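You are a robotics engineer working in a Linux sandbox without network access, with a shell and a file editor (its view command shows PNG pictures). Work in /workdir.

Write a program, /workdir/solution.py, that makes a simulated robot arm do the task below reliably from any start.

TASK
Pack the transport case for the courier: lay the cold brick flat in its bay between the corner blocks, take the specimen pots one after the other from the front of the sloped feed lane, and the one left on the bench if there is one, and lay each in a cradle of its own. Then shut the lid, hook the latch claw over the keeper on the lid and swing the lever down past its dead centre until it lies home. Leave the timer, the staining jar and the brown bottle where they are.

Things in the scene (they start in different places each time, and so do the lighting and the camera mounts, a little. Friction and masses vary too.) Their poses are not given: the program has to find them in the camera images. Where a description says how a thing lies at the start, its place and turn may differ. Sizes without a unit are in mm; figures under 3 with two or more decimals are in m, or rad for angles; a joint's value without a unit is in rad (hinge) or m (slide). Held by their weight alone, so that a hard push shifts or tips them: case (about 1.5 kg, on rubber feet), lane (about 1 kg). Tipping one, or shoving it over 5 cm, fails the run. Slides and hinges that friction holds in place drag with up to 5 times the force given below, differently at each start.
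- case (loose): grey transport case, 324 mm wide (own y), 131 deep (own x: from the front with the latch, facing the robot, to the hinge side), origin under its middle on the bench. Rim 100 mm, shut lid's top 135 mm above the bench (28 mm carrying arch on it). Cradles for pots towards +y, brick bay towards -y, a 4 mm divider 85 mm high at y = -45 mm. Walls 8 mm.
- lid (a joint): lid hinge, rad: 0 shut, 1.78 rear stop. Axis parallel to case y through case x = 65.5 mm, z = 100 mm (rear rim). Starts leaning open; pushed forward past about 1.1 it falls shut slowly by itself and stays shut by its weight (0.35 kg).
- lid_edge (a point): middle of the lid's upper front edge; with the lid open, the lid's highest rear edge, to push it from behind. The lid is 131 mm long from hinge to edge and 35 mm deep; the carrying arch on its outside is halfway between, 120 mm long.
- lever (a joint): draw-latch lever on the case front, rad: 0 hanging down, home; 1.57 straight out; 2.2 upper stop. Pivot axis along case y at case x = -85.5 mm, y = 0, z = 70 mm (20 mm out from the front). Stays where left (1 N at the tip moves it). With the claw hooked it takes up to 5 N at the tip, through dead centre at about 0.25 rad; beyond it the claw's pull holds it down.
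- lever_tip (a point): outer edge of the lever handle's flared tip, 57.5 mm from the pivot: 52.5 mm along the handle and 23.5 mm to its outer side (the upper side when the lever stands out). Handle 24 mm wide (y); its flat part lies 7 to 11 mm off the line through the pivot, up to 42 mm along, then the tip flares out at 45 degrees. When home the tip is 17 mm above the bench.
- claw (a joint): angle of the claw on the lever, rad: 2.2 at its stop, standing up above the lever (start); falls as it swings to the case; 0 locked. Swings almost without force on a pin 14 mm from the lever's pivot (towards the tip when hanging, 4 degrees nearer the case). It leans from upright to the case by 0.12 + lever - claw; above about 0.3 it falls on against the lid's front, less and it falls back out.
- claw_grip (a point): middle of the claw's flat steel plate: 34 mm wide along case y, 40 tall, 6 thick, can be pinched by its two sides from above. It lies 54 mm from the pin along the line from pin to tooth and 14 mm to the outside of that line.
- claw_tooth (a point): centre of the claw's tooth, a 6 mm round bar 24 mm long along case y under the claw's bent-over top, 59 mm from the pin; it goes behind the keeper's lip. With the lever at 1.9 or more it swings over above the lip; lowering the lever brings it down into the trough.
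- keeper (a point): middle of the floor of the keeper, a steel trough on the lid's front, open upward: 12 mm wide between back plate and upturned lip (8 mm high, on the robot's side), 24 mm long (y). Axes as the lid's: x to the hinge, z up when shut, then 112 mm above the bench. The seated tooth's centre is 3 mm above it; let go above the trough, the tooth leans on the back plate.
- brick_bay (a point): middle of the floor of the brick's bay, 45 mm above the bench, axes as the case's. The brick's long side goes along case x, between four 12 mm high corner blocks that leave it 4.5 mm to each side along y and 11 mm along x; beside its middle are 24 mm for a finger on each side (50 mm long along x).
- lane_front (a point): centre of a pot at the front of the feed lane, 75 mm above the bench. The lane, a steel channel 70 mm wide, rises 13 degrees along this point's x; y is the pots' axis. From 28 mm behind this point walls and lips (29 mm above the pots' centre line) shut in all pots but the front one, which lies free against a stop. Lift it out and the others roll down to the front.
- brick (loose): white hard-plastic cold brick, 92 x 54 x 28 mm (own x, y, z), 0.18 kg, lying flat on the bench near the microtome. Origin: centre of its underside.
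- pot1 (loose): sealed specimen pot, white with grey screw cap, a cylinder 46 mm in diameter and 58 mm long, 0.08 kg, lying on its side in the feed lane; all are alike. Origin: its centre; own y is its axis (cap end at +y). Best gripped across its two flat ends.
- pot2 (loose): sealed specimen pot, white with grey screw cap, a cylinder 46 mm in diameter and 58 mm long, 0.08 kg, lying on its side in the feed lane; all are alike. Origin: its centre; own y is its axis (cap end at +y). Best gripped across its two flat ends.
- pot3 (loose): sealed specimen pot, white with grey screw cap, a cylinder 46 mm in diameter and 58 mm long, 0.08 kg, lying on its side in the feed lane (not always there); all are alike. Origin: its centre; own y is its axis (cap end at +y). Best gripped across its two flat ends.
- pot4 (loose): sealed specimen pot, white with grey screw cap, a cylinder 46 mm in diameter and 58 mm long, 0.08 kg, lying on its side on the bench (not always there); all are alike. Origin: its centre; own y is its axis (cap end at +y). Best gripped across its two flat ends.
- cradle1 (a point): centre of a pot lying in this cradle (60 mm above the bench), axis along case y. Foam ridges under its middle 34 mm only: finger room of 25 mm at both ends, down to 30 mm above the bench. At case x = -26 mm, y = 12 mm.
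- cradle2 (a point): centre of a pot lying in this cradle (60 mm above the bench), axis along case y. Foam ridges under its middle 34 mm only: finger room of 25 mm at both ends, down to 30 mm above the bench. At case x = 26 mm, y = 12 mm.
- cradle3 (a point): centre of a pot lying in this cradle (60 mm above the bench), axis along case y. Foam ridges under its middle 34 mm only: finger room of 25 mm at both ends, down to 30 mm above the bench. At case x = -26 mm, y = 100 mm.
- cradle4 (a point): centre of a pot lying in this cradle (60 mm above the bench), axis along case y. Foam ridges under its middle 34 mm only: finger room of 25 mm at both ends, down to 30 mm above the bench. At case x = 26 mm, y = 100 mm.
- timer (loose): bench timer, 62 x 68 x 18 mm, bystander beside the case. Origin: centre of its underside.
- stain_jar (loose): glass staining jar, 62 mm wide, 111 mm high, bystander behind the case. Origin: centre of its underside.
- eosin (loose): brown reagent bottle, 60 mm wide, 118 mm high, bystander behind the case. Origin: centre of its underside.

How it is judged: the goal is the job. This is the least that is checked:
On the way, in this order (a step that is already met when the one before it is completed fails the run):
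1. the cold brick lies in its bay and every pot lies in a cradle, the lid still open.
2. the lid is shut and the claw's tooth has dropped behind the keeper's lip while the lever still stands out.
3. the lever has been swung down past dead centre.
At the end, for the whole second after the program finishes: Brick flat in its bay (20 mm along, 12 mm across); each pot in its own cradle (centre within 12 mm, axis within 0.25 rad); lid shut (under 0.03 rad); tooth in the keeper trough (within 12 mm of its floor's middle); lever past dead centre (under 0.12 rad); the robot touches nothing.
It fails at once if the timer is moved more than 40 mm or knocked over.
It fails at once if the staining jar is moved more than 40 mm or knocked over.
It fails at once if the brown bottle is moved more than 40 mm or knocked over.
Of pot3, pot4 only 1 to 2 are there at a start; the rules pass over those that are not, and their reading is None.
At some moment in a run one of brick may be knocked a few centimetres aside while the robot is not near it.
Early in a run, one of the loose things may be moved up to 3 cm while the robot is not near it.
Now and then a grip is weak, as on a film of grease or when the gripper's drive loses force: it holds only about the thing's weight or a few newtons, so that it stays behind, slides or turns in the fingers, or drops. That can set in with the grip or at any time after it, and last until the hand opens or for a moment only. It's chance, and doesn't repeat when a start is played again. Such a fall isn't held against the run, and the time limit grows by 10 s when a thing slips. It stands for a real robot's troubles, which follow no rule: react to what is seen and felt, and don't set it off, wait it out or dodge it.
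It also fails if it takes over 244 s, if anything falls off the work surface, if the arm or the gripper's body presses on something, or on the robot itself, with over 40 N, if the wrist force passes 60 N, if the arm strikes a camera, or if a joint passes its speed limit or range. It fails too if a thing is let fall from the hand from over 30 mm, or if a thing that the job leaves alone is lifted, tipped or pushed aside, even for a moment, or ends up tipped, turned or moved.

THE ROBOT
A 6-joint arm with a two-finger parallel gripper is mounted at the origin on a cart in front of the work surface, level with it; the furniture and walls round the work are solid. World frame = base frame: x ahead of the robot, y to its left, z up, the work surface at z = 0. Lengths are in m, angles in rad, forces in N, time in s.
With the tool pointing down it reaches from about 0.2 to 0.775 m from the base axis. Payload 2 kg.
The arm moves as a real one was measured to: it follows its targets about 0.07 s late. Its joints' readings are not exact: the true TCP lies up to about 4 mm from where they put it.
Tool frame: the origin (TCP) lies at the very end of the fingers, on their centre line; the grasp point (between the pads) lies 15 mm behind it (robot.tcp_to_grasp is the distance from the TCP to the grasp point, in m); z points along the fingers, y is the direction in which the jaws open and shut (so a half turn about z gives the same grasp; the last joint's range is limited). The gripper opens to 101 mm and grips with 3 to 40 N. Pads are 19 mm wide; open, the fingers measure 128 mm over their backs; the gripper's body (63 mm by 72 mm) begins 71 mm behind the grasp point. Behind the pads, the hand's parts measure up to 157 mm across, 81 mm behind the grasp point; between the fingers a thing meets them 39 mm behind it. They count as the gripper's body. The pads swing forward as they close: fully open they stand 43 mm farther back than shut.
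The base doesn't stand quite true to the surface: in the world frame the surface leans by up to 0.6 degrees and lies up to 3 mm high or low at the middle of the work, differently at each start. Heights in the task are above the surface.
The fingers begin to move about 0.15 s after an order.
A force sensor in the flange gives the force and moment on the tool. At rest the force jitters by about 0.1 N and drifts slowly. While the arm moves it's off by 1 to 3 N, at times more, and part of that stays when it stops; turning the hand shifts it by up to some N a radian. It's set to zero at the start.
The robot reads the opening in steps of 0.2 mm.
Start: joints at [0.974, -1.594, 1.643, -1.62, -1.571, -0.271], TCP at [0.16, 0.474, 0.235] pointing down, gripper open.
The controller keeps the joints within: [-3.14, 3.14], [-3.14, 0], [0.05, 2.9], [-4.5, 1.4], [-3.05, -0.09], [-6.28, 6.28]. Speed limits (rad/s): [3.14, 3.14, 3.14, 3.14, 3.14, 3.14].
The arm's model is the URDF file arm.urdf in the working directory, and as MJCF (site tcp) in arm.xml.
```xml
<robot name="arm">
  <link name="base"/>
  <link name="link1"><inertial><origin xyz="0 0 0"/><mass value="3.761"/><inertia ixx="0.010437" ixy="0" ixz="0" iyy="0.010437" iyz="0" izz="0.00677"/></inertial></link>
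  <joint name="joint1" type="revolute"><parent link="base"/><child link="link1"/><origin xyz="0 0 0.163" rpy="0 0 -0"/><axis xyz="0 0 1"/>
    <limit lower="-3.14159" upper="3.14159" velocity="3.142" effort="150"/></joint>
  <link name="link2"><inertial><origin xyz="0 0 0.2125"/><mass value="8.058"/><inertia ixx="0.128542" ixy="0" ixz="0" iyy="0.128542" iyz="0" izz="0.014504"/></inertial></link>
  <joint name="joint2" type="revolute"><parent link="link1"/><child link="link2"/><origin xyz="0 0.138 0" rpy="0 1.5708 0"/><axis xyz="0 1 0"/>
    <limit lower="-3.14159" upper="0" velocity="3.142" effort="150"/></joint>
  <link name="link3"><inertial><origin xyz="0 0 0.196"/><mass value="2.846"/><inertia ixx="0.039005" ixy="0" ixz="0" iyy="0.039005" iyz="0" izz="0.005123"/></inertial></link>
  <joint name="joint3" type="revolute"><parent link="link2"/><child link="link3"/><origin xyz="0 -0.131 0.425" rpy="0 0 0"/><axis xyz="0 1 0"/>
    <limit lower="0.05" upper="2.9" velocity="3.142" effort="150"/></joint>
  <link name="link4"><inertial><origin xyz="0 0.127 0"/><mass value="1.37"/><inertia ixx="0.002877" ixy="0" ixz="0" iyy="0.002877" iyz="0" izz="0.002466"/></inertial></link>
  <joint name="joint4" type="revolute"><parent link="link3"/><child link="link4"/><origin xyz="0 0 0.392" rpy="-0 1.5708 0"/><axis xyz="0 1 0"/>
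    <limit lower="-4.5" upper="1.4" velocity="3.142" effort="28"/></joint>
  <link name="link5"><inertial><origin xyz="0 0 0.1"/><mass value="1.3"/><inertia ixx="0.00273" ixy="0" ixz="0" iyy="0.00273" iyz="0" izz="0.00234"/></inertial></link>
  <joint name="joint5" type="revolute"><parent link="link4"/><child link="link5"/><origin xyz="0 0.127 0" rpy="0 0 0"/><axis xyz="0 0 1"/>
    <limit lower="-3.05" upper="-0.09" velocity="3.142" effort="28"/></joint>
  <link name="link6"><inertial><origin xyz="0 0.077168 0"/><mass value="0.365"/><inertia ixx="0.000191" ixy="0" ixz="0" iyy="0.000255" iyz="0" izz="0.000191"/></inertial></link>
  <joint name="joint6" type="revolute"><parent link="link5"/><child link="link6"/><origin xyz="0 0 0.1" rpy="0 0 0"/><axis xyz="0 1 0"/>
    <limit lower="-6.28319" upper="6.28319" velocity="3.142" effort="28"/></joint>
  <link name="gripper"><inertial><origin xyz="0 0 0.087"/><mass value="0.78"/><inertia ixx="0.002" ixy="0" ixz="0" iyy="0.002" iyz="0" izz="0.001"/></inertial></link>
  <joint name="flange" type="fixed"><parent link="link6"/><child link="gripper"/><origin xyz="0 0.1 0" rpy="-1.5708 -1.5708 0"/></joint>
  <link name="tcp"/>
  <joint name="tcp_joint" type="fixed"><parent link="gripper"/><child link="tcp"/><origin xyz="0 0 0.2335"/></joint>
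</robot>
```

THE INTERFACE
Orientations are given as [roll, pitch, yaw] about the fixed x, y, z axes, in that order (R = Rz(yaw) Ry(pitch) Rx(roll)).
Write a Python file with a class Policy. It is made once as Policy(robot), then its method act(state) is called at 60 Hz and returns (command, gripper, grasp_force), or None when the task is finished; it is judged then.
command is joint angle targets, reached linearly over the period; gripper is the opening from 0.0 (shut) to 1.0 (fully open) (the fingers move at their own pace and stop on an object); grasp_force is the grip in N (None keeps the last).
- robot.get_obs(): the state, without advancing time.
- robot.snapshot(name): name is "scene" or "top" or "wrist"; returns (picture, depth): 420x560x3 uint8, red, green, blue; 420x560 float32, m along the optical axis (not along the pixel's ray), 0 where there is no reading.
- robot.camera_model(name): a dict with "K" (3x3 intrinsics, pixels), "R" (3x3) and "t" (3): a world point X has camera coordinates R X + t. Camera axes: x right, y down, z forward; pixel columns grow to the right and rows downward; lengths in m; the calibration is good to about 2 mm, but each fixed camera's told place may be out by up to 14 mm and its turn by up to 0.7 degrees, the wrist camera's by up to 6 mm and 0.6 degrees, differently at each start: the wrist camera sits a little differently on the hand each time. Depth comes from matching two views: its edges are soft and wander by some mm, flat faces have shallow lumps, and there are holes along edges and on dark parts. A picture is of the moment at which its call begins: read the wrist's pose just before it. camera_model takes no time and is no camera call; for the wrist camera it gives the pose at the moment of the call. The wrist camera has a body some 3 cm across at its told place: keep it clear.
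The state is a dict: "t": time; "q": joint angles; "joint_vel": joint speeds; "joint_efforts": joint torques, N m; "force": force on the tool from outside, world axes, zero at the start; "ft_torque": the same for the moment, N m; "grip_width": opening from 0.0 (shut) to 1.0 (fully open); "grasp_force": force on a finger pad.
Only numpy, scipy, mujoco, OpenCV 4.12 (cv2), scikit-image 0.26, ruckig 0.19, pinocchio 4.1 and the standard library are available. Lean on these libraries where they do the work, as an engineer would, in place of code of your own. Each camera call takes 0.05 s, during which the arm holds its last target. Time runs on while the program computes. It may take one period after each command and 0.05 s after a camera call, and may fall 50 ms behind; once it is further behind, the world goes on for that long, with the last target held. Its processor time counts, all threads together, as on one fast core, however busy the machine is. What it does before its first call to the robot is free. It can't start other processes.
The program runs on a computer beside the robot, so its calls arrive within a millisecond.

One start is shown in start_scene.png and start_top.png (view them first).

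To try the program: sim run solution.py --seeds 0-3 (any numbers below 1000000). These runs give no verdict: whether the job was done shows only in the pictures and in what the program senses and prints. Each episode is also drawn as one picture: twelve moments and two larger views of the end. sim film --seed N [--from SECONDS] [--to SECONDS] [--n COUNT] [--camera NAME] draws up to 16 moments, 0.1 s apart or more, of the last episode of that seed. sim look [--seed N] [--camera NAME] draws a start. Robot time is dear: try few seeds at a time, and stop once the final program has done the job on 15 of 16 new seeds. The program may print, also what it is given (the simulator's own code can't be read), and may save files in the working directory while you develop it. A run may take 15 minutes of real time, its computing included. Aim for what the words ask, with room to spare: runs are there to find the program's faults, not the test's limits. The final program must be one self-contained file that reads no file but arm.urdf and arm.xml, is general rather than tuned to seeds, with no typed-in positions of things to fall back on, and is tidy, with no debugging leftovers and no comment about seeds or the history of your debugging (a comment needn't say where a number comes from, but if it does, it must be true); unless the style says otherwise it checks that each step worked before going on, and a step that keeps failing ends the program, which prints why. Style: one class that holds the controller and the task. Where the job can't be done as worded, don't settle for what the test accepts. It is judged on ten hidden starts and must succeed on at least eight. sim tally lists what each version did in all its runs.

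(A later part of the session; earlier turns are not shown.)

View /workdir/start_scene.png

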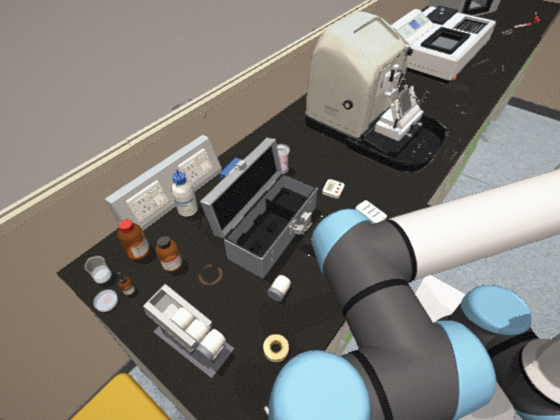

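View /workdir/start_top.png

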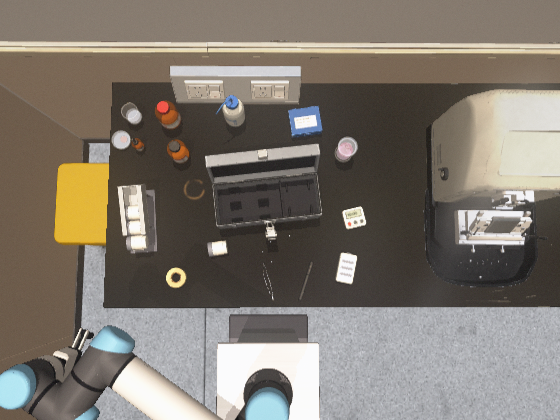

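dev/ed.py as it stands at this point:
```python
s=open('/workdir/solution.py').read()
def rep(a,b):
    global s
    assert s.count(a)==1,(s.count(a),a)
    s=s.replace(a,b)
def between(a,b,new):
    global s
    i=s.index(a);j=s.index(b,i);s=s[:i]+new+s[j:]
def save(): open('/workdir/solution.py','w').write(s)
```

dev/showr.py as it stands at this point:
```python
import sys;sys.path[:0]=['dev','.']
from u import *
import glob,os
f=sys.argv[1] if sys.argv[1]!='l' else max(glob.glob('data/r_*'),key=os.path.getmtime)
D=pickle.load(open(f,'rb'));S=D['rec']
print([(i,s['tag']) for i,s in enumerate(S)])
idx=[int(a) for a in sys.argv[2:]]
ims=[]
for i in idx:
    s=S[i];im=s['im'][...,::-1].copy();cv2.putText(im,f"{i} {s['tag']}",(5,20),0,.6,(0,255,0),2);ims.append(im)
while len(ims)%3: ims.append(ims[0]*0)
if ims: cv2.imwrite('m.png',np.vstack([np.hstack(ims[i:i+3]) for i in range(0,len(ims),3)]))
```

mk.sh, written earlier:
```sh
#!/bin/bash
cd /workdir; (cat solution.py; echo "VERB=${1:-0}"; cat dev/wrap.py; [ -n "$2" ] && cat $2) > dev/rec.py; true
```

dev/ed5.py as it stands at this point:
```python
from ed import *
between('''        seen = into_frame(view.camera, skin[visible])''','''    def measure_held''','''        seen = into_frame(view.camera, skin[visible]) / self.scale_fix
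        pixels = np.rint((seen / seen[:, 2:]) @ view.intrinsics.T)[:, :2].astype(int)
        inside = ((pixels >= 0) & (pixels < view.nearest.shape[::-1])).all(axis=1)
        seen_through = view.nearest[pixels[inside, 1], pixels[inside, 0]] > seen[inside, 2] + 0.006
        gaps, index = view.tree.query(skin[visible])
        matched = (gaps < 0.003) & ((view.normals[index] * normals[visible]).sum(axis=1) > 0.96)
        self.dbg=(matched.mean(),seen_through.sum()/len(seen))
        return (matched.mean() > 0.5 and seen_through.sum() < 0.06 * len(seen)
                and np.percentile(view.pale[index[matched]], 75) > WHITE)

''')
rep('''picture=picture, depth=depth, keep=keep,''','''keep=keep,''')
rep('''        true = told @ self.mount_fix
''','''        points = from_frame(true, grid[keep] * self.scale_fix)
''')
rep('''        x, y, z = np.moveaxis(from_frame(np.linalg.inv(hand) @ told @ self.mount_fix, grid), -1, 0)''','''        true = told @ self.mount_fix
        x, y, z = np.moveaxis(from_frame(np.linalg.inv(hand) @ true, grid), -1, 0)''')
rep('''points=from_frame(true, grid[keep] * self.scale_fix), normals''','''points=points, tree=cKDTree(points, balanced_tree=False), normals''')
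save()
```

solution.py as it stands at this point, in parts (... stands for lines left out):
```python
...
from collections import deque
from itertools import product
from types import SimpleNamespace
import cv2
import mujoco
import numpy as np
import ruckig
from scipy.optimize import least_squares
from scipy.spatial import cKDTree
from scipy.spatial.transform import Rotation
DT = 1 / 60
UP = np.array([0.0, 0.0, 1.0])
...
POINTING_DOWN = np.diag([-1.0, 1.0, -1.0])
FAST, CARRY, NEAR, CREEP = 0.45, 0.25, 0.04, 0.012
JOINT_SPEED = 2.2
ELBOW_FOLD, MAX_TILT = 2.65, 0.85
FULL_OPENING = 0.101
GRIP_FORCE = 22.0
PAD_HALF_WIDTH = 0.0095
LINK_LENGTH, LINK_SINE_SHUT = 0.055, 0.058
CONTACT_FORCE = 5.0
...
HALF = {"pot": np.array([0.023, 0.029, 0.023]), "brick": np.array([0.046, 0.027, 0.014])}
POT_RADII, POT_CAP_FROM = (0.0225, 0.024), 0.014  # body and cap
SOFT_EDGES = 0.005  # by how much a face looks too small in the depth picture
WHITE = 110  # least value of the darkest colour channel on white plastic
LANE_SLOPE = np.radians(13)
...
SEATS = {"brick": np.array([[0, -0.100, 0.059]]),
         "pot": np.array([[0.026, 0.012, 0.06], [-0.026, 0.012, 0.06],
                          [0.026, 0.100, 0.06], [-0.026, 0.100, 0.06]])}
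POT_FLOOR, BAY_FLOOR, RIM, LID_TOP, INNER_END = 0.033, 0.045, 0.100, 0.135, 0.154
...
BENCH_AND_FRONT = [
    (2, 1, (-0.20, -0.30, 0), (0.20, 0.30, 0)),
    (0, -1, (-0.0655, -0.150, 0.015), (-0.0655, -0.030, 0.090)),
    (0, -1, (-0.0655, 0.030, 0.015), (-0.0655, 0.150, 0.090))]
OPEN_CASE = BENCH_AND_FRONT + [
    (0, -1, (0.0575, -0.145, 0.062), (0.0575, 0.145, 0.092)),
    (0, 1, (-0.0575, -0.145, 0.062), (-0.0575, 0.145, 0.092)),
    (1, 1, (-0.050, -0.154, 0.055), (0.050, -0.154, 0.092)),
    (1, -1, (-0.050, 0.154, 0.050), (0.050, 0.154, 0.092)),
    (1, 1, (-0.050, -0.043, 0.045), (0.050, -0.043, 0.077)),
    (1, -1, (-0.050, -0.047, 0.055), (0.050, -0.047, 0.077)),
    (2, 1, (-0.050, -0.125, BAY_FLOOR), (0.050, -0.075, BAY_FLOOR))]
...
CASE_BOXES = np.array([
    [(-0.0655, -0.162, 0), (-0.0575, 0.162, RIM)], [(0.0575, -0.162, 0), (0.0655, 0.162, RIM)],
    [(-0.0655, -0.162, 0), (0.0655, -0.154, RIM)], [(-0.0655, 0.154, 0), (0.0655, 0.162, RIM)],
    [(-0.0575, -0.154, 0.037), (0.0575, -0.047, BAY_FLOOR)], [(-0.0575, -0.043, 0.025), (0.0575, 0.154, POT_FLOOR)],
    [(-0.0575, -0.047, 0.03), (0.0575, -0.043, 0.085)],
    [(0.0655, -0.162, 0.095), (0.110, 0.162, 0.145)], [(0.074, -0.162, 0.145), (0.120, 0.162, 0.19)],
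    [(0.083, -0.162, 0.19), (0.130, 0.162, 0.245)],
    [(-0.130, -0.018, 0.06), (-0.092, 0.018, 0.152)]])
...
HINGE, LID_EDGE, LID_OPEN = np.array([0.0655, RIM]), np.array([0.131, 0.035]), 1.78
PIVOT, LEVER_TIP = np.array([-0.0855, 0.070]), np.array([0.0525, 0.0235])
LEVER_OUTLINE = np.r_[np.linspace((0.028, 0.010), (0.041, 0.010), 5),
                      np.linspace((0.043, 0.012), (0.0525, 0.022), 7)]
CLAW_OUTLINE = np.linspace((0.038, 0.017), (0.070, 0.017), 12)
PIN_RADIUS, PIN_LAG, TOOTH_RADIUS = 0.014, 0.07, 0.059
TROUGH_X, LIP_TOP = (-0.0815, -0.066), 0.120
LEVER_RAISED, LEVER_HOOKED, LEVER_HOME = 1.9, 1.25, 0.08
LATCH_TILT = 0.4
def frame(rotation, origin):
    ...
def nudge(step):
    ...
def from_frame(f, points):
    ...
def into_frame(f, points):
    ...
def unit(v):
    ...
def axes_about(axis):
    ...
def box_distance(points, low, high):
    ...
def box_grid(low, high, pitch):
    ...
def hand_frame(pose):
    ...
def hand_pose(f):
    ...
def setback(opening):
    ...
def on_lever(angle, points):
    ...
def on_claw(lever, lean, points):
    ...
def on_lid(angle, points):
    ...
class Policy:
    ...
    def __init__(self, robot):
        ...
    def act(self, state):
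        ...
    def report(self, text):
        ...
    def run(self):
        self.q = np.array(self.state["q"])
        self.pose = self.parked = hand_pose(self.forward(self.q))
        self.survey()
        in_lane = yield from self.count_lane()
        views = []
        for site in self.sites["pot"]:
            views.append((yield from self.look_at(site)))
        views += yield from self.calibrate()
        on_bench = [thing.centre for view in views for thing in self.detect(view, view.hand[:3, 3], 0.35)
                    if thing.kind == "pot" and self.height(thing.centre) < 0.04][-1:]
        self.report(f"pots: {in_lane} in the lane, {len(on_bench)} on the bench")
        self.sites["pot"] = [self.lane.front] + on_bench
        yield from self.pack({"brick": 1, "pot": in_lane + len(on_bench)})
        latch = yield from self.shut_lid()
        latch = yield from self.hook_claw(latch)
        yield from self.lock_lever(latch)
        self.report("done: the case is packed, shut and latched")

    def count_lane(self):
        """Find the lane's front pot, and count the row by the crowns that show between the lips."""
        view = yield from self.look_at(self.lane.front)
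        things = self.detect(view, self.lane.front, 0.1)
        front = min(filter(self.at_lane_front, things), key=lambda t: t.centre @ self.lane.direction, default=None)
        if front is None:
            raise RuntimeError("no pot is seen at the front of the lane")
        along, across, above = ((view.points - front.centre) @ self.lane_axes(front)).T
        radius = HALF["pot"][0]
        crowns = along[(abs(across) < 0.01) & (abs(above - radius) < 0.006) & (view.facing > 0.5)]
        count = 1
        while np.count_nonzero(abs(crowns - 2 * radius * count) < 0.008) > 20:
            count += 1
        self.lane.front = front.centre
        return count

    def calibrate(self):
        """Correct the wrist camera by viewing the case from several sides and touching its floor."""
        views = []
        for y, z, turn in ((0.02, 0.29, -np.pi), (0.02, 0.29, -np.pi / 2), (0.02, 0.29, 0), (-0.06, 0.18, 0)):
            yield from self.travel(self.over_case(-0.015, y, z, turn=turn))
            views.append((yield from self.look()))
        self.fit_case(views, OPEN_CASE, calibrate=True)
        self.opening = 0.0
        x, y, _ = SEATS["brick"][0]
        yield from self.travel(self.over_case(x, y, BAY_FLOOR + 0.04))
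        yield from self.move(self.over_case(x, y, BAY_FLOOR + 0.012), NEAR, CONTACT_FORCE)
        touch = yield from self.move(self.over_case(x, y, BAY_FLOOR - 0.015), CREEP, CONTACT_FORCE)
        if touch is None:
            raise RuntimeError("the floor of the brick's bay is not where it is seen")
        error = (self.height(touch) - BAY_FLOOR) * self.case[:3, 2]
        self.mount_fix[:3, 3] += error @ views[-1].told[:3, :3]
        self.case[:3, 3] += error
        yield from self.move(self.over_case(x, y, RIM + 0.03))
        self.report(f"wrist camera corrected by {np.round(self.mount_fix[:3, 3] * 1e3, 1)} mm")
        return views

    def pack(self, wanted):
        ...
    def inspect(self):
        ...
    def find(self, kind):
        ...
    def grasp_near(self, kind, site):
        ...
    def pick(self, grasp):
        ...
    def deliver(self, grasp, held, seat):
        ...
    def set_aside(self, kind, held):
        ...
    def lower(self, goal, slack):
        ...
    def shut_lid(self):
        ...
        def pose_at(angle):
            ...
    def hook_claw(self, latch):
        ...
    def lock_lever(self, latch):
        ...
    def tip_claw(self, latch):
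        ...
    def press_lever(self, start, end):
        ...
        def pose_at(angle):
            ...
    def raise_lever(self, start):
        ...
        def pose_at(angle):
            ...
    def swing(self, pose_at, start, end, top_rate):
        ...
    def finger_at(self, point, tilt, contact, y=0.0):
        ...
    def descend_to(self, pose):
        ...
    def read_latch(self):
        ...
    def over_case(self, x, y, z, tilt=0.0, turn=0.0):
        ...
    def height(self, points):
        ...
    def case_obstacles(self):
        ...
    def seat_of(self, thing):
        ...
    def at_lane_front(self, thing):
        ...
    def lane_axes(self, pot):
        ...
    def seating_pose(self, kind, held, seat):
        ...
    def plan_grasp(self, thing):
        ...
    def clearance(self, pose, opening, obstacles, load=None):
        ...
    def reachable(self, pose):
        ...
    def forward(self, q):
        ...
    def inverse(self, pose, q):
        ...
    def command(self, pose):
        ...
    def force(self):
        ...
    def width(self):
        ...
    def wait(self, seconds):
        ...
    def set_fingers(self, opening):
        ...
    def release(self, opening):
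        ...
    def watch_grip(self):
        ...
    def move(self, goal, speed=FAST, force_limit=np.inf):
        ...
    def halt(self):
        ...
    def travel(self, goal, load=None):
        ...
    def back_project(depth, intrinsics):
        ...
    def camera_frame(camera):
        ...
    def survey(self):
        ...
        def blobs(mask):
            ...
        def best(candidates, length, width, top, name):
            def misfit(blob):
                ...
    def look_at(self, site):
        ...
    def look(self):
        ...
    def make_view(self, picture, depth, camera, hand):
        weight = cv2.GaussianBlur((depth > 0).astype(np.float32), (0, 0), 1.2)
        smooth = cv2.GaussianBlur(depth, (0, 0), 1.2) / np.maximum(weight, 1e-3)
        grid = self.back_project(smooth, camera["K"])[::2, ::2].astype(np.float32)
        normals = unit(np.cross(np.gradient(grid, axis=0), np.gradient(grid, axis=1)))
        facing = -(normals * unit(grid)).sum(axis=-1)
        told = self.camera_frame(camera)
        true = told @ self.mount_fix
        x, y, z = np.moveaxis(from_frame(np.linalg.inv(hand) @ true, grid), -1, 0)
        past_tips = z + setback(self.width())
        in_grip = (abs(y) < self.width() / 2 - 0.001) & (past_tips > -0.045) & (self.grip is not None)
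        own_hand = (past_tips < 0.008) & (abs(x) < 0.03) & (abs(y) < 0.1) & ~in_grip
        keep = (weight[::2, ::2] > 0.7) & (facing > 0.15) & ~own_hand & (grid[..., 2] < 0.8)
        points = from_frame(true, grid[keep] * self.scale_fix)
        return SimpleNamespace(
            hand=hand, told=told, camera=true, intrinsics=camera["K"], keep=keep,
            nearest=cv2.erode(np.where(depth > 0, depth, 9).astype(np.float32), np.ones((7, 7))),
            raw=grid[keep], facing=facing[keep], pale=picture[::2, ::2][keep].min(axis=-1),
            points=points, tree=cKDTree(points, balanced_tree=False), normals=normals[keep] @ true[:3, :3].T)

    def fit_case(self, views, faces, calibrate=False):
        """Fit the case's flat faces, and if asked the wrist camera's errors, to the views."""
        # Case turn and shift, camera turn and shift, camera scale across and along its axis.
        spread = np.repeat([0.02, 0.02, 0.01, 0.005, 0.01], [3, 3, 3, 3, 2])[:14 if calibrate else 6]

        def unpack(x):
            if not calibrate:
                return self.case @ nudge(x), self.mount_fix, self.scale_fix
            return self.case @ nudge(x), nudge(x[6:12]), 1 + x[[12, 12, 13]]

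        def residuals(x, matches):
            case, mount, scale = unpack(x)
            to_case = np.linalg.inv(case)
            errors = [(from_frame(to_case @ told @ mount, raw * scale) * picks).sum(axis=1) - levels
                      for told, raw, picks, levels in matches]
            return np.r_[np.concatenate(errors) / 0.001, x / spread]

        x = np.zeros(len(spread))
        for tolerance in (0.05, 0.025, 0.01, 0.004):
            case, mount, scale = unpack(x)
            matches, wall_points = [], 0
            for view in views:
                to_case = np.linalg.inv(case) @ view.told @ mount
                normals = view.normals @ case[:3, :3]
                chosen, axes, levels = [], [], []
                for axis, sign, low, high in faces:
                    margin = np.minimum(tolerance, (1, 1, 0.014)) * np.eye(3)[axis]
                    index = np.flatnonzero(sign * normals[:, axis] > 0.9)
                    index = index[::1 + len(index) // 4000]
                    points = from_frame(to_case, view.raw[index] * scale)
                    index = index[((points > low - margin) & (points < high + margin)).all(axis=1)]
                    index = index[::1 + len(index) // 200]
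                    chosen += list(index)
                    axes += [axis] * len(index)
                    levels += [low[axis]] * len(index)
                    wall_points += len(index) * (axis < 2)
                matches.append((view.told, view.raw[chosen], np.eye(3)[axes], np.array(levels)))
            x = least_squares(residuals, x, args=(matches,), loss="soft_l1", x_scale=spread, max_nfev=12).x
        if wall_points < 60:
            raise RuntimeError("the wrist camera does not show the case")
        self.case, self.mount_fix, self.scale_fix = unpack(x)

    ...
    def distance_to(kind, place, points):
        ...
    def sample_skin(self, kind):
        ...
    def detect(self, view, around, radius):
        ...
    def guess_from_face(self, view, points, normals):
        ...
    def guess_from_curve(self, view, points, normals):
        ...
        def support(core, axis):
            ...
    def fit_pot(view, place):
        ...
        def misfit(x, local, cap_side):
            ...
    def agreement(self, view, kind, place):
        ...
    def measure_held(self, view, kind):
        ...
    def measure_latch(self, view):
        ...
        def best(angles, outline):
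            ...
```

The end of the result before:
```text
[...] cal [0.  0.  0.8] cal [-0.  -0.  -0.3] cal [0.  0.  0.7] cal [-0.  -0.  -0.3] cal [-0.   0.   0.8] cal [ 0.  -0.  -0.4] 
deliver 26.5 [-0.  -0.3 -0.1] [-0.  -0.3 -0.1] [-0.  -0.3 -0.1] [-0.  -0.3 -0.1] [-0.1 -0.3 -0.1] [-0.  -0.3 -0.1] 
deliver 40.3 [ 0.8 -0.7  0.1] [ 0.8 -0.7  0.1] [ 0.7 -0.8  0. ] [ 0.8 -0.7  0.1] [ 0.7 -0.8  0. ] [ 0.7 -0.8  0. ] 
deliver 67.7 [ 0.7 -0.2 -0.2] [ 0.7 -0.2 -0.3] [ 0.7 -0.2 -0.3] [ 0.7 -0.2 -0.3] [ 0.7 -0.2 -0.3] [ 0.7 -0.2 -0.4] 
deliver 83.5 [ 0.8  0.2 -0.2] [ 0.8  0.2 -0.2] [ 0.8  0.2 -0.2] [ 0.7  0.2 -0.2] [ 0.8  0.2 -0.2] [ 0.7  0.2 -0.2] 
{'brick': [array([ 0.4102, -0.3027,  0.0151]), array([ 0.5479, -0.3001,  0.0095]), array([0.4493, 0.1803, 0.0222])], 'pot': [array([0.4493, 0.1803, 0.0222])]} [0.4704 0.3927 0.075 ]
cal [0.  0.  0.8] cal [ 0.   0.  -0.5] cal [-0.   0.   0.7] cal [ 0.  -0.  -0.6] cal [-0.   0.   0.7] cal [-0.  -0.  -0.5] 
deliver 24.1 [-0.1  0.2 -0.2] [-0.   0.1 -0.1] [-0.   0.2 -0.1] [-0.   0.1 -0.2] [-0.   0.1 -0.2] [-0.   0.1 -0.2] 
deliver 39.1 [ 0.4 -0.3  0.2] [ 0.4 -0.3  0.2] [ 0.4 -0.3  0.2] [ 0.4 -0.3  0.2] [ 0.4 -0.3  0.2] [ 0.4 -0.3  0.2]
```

```bash
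cd /workdir; cat > dev/ed9.py <<'E'
from ed import *
between('''        in_lane = yield from self.count_lane()''','''        on_bench =''','''        views = []
        for site in [self.lane.front] + self.sites["pot"]:
            views.append((yield from self.look_at(site)))
        views += yield from self.calibrate()
        for view in views:
            self.place_view(view)
        in_lane = self.count_lane(views[0])
''')
rep('''    def count_lane(self):''','''    def count_lane(self, view):''')
rep('''        view = yield from self.look_at(self.lane.front)
''','')
between('''        true = told @ self.mount_fix''','''    def fit_case''','''        x, y, z = np.moveaxis(from_frame(np.linalg.inv(hand) @ told @ self.mount_fix, grid), -1, 0)
        past_tips = z + setback(self.width())
        in_grip = (abs(y) < self.width() / 2 - 0.001) & (past_tips > -0.045) & (self.grip is not None)
        own_hand = (past_tips < 0.008) & (abs(x) < 0.03) & (abs(y) < 0.1) & ~in_grip
        keep = (weight[::2, ::2] > 0.7) & (facing > 0.15) & ~own_hand & (grid[..., 2] < 0.8)
        return self.place_view(SimpleNamespace(
            hand=hand, told=told, intrinsics=camera["K"], keep=keep, raw=grid[keep], raw_normals=normals[keep],
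            facing=facing[keep], pale=picture[::2, ::2][keep].min(axis=-1),
            nearest=cv2.erode(np.where(depth > 0, depth, 9).astype(np.float32), np.ones((7, 7)))))

    def place_view(self, view):
        """Put a view's points in the world by the present calibration."""
        view.camera = view.told @ self.mount_fix
        view.points = from_frame(view.camera, view.raw * self.scale_fix)
        view.normals = view.raw_normals @ view.camera[:3, :3].T
        view.tree = cKDTree(view.points, balanced_tree=False)
        return view

''')
save()
E
python3 dev/ed9.py
cat > dev/inj.py <<'E'

_Q=Policy
class Policy(_Q):
    n=-1;until=0;armed=None
    def pick(s,g):
        s.n+=1;s.armed=INJ.get(s.n);s.g=g
        return (yield from super().pick(g))
    def act(s,st):
        r=super().act(st)
        if r is None: return r
        if s.armed and s.grip:
            p=s.forward(st['q'])[:3,3];x,y,z=into_frame(s.case,p);up=p[2]-s.g.pose[2]
            if eval(s.armed):
                print(f"  ** drop {st['t']:.1f}",s.armed,np.round([x,y,z],3));s.armed=None;s.until=st['t']+.25;s.w=st['grip_width']+.03
        if st['t']<s.until: return r[0],s.w,r[2]
        return r
E
(echo 'INJ={0:"y>-0.19",2:"up>0.03",4:"y<0.24"}'; cat dev/inj.py) > dev/i1.py; dev/mk.sh 0 dev/i1.py; cp dev/rec.py dev/recA.py
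(echo 'INJ={1:"y<0.13",3:"y<0.19",5:"y<0.11 and z<0.14"}'; cat dev/inj.py) > dev/i1.py; dev/mk.sh 0 dev/i1.py; cp dev/rec.py dev/recB.py
sim run dev/recA.py --seeds 3 > a.log & sim run dev/recB.py --seeds 4 > b.log; wait; cat a.log b.log
```

```text
seed 3: stopped at 119.89 s: the program stopped with an error, or used up its computing time (119.89 s, 3.06 s of it while the program computed)
  peaks (forces smoothed over 0.04 s; joint_speed as a share of its limit): {'wrist_N': 10.48, 'joint_speed': 0.7}
  printed:
    Traceback (most recent call last):
      File "/workdir/dev/recA.py", line 1172, in act
        r=super().act(st)
      File "/workdir/dev/recA.py", line 1161, in act
        n=f"data/r_{int(time.time()*10)%10**7}.pkl";pickle.dump(dict(rec=s.rec,log=np.array(s.log),tops=s.tops,case=s.case),open(n,'wb'));print(n)
                                                    ~~~~~~~~~~~^^^^^^^^^^^^^^^^^^^^^^^^^^^^^^^^^^^^^^^^^^^^^^^^^^^^^^^^^^^^^^^^^^^^^^^^^^
    OSError: [Errno 27] File too large
       case [0.581 0.027 0.003] 0.025 [1.001  1.001  0.9992]
        contact 14.1 short by [-0.1 -0.1 12.7] 0.012
      14.7 s  wrist camera corrected by [-2.8  0.2  2.8] mm
      14.7 s  pots: 3 in the lane, 1 on the bench
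        pick brick [-0.13  -0.324  0.014] [-0.4 -0.   0. ] 0.072 True
        held (array([  1.8,  -0.4, -10.2]), array([ 0.04,  1.  , -0.  ]), array([ 0.01, -0.01, -1.  ])) 0.0535
      ** drop 23.8 y>-0.19 [-0.05  -0.19   0.161]
      24.8 s  the brick has slipped from the hand
        inspect 26.5 [('b', 2, -84, 67)]
      26.5 s  seated: 0 brick, 0 pots; lying wrong in the case: 1
        pick brick [ 0.003 -0.085  0.067] [0.04 0.   0.29] 0.063 True
        held (array([ 0.8,  0.8, -3. ]), array([-0.05,  1.  , -0.02]), array([ 0.02, -0.02, -1.  ])) 0.0533
        held (array([ 1.2,  0.5, -3. ]), array([ 0.01, -1.  ,  0.02]), array([ 0.02, -0.02, -1.  ])) 0.0533
        contact 37.1 short by [-0.  -0.   3.2] 0.012
        inspect 39.8 [('b', 1, -98, 59)]
      39.8 s  seated: 1 brick, 0 pots; lying wrong in the case: 0
        pick pot [-0.116  0.311  0.073] [-0.05 -0.    0.  ] 0.076 True
        held (array([ -0.7,   0.3, -13.8]), array([ 0.01, -1.  ,  0.01]), array([-1.  , -0.01,  0.  ])) 0.0579
      ** drop 45.5 up>0.03 [-0.123  0.312  0.089]
      46.5 s  the pot has slipped from the hand
        inspect 49.0 [('b', -10, -98, 59)]
      49.0 s  seated: 1 brick, 0 pots; lying wrong in the case: 0
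        pick pot [-0.117  0.311  0.073] [-0.04 -0.    0.  ] 0.076 True
        held (array([ -0.5,  -0. , -13.7]), array([ 0.02, -1.  ,  0.  ]), array([-1.  , -0.02,  0.  ])) 0.0582
        held (array([ -0.5,  -0. , -13.7]), array([-0.02,  1.  , -0.  ]), array([-1.  , -0.02, -0.  ])) 0.0582
        contact 60.7 short by [ 0.4 -0.1  1.9] 0.012
        inspect 63.2 [('b', -10, -97, 59), ('p', 26, 11, 58)]
      63.2 s  seated: 1 brick, 1 pots; lying wrong in the case: 0
        pick pot [-0.117  0.31   0.073] [-0.06 -0.    0.  ] 0.076 True
        held (array([ -0.9,   0.2, -13.9]), array([-0.  , -1.  ,  0.01]), array([-1.,  0.,  0.])) 0.0579
      ** drop 70.2 y<0.24 [-0.106  0.24   0.14 ]
      71.3 s  the pot has slipped from the hand
        inspect 73.2 [('b', -9, -98, 59), ('p', 26, 12, 58)]
      73.2 s  seated: 1 brick, 1 pots; lying wrong in the case: 0
        pick pot [-0.172  0.241  0.02 ] [-0.69 -0.    0.  ] 0.076 True
        held (array([ -0.9,   0.1, -13.7]), array([-0.02,  1.  , -0.02]), array([-0.  , -0.02, -1.  ])) 0.0582
        held (array([ -0.8,   0.1, -13.6]), array([-0.03,  1.  , -0.02]), array([-1.  , -0.03, -0.  ])) 0.0582
        contact 86.5 short by [ 0.4 -0.1  2.3] 0.012
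        inspect 88.9 [('b', -10, -97, 59), ('p', -25, 12, 59), ('p', 26, 12, 58)]
      88.9 s  seated: 1 brick, 2 pots; lying wrong in the case: 0
        pick pot [-0.157  0.357  0.021] [-0.01 -0.    0.  ] 0.076 True
        held (array([ -1. ,   0.3, -13.8]), array([ 0.01,  1.  , -0.01]), array([-1.  ,  0.01, -0.  ])) 0.0577
        held (array([ -1. ,   0.2, -13.7]), array([ 0.01,  1.  , -0.01]), array([-0.  , -0.01, -1.  ])) 0.0577
        contact 102.0 short by [ 0.3 -0.   1.9] 0.012
        inspect 104.7 [('b', -11, -97, 59), ('p', 26, 11, 58), ('p', -26, 12, 59), ('p', 27, 95, 58)]
     104.7 s  seated: 1 brick, 3 pots; lying wrong in the case: 0
     119.8 s  stopped: a pot is still missing, and none is seen where the hand can get at it
seed 3 drawn, picture: /workdir/pics/film_9_3.png
1 run
seed 4: ran (107.42 s, 3.03 s of it while the program computed)
  peaks (forces smoothed over 0.04 s; joint_speed as a share of its limit): {'wrist_N': 8.61, 'joint_speed': 0.7}
  printed:
       case [0.59  0.028 0.   ] -0.101 [0.9981 0.9981 0.9975]
        contact 13.5 short by [ 0.1  0.  20.2] 0.012
      14.1 s  wrist camera corrected by [-1.3  2.8 -4.4] mm
      14.1 s  pots: 2 in the lane, 1 on the bench
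        pick brick [-0.08  -0.314  0.014] [-0.18 -0.    0.  ] 0.072 True
        held (array([  1.7,  -0.6, -10.5]), array([-0.05, -1.  , -0.  ]), array([-0.,  0., -1.])) 0.0535
        held (array([  2.2,  -0.4, -10.5]), array([-0.01, -1.  , -0.  ]), array([-0.,  0., -1.])) 0.0535
        contact 26.6 short by [-0.1  0.   2.9] 0.012
        inspect 29.2 [('b', 1, -98, 59)]
      29.2 s  seated: 1 brick, 0 pots; lying wrong in the case: 0
        pick pot [-0.153  0.357  0.073] [ 0.05 -0.    0.  ] 0.076 True
        held (array([ -1. ,   0.3, -14.2]), array([ 0.01,  1.  , -0.01]), array([-0.  , -0.01, -1.  ])) 0.0577
      ** drop 37.4 y<0.13 [-0.041  0.128  0.16 ]
      38.4 s  the pot has slipped from the hand
        inspect 40.0 [('b', 1, -98, 59), ('p', -25, 26, 59)]
      40.0 s  seated: 1 brick, 0 pots; lying wrong in the case: 1
        pick pot [-0.026  0.026  0.059] [-0.09 -0.    0.  ] 0.076 True
        held (array([ -0.8,  -0.1, -14.1]), array([ 0.01, -1.  , -0.01]), array([-0.  ,  0.01, -1.  ])) 0.0579
        held (array([ -0.9,   0. , -14.1]), array([ 0.  , -1.  , -0.01]), array([-0.  ,  0.01, -1.  ])) 0.0579
        contact 50.1 short by [ 0.6 -0.1  1.9] 0.012
        inspect 52.5 [('b', 1, -98, 59), ('p', 27, 13, 59)]
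      52.5 s  seated: 1 brick, 1 pots; lying wrong in the case: 0
        pick pot [-0.152  0.356  0.073] [ 0.05 -0.    0.  ] 0.076 True
        held (array([ -0.9,   0.2, -14.2]), array([ 0.01,  1.  , -0.01]), array([-0.  , -0.01, -1.  ])) 0.0577
      ** drop 61.7 y<0.19 [-0.099  0.187  0.14 ]
      62.7 s  the pot has slipped from the hand
        inspect 64.5 [('b', 1, -98, 59), ('p', 27, 12, 59)]
      64.5 s  seated: 1 brick, 1 pots; lying wrong in the case: 0
        pick pot [-0.248  0.172  0.021] [-0.76 -0.    0.  ] 0.076 True
        held (array([ -1. ,   0.1, -14. ]), array([-0.01,  1.  , -0.  ]), array([-0., -0., -1.])) 0.0579
        held (array([ -1.1,   0.3, -13.9]), array([ 0.01, -1.  ,  0.01]), array([-0.  , -0.01, -1.  ])) 0.0579
        contact 79.6 short by [ 0.5 -0.1  2.3] 0.012
        inspect 82.0 [('b', 2, -98, 59), ('p', 27, 13, 59), ('p', -26, 12, 59)]
      82.0 s  seated: 1 brick, 2 pots; lying wrong in the case: 0
        pick pot [-0.104 -0.027  0.021] [0.68 0.78 0.  ] 0.055 False
      ** drop 88.8 y<0.11 and z<0.14 [-0.099 -0.021  0.014]
        held None 0.0439
      90.7 s  laying the pot on the bench for a new grip
      91.6 s  the pot has slipped from the hand
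        inspect 94.1 [('b', 0, -98, 59), ('p', 27, 13, 59)]
      94.1 s  seated: 1 brick, 1 pots; lying wrong in the case: 0
     105.9 s  stopped: a pot is still missing, and none is seen where the hand can get at it
    data/r_2203651.pkl
seed 4 drawn, picture: /workdir/pics/film_8_4.png
1 run
```

View /workdir/pics/film_9_3.png

```bash
cd /workdir; ls -la data; python3 dev/showr.py data/r_2203651.pkl 19 20 21 22 23 24 25 26 27
```

View /workdir/m.png

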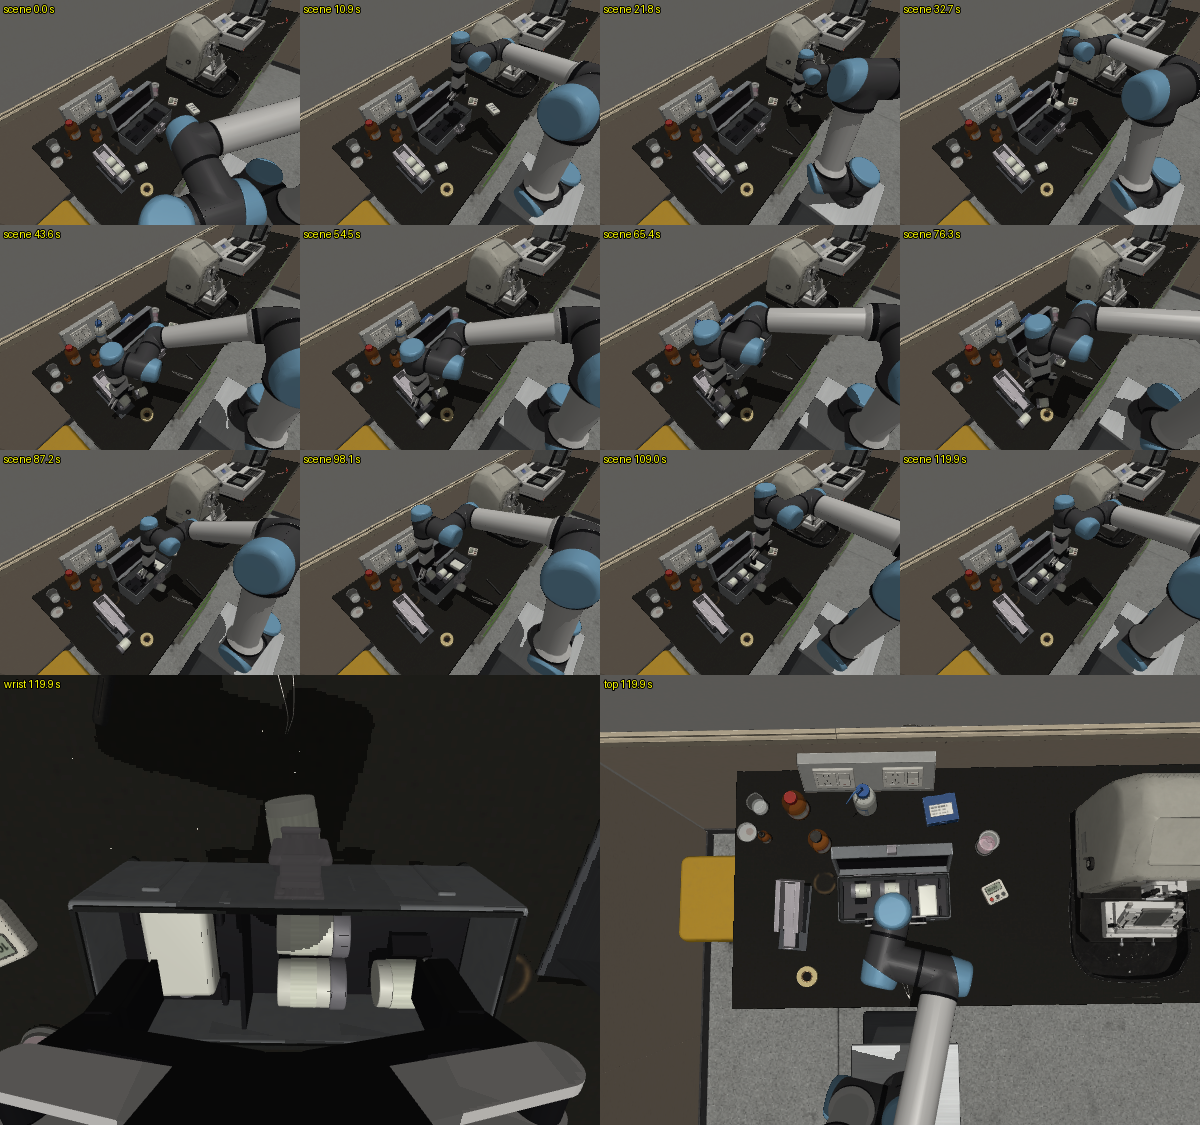

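```text
total 385060
drwxr-xr-x 2 agent agent     4096 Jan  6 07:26 .
drwxr-xr-x 5 agent agent     4096 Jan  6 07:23 ..
-rw-r--r-- 1 agent agent      762 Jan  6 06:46 X.pkl
-rw-r--r-- 1 agent agent  4940524 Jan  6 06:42 p0.pkl
-rw-r--r-- 1 agent agent 31299716 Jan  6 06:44 p1.pkl
-rw-r--r-- 1 agent agent 25186923 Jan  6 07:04 r_2190647.pkl
-rw-r--r-- 1 agent agent 52899217 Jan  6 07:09 r_2193480.pkl
-rw-r--r-- 1 agent agent 57908238 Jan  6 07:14 r_2196987.pkl
-rw-r--r-- 1 agent agent 40605333 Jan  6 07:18 r_2199329.pkl
-rw-r--r-- 1 agent agent 47342247 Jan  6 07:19 r_2199663.pkl
-rw-r--r-- 1 agent agent 66973250 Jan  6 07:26 r_2203651.pkl
-rw-r--r-- 1 agent agent 67108864 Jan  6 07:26 r_2203780.pkl
[(0, 'look_at 1.8'), (1, 'look_at 3.0'), (2, 'calibrate 6.3'), (3, 'calibrate 8.0'), (4, 'calibrate 9.7'), (5, 'calibrate 10.7'), (6, 'look_at 16.4'), (7, 'pick 20.3'), (8, 'deliver 23.8'), (9, 'inspect 29.2'), (10, 'look_at 30.9'), (11, 'pick 34.8'), (12, 'inspect 40.0'), (13, 'look_at 40.8'), (14, 'pick 44.5'), (15, 'deliver 47.2'), (16, 'inspect 52.5'), (17, 'look_at 53.5'), (18, 'look_at 55.6'), (19, 'pick 59.5'), (20, 'inspect 64.5'), (21, 'look_at 65.5'), (22, 'look_at 67.3'), (23, 'look_at 68.6'), (24, 'pick 72.9'), (25, 'deliver 76.8'), (26, 'inspect 82.0'), (27, 'look_at 83.4'), (28, 'look_at 84.6'), (29, 'pick 89.5'), (30, 'inspect 94.1'), (31, 'look_at 95.1'), (32, 'look_at 99.6'), (33, 'look_at 101.0'), (34, 'look_at 102.6'), (35, 'look_at 103.8'), (36, 'look_at 105.0'), (37, 'look_at 105.9')]
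```

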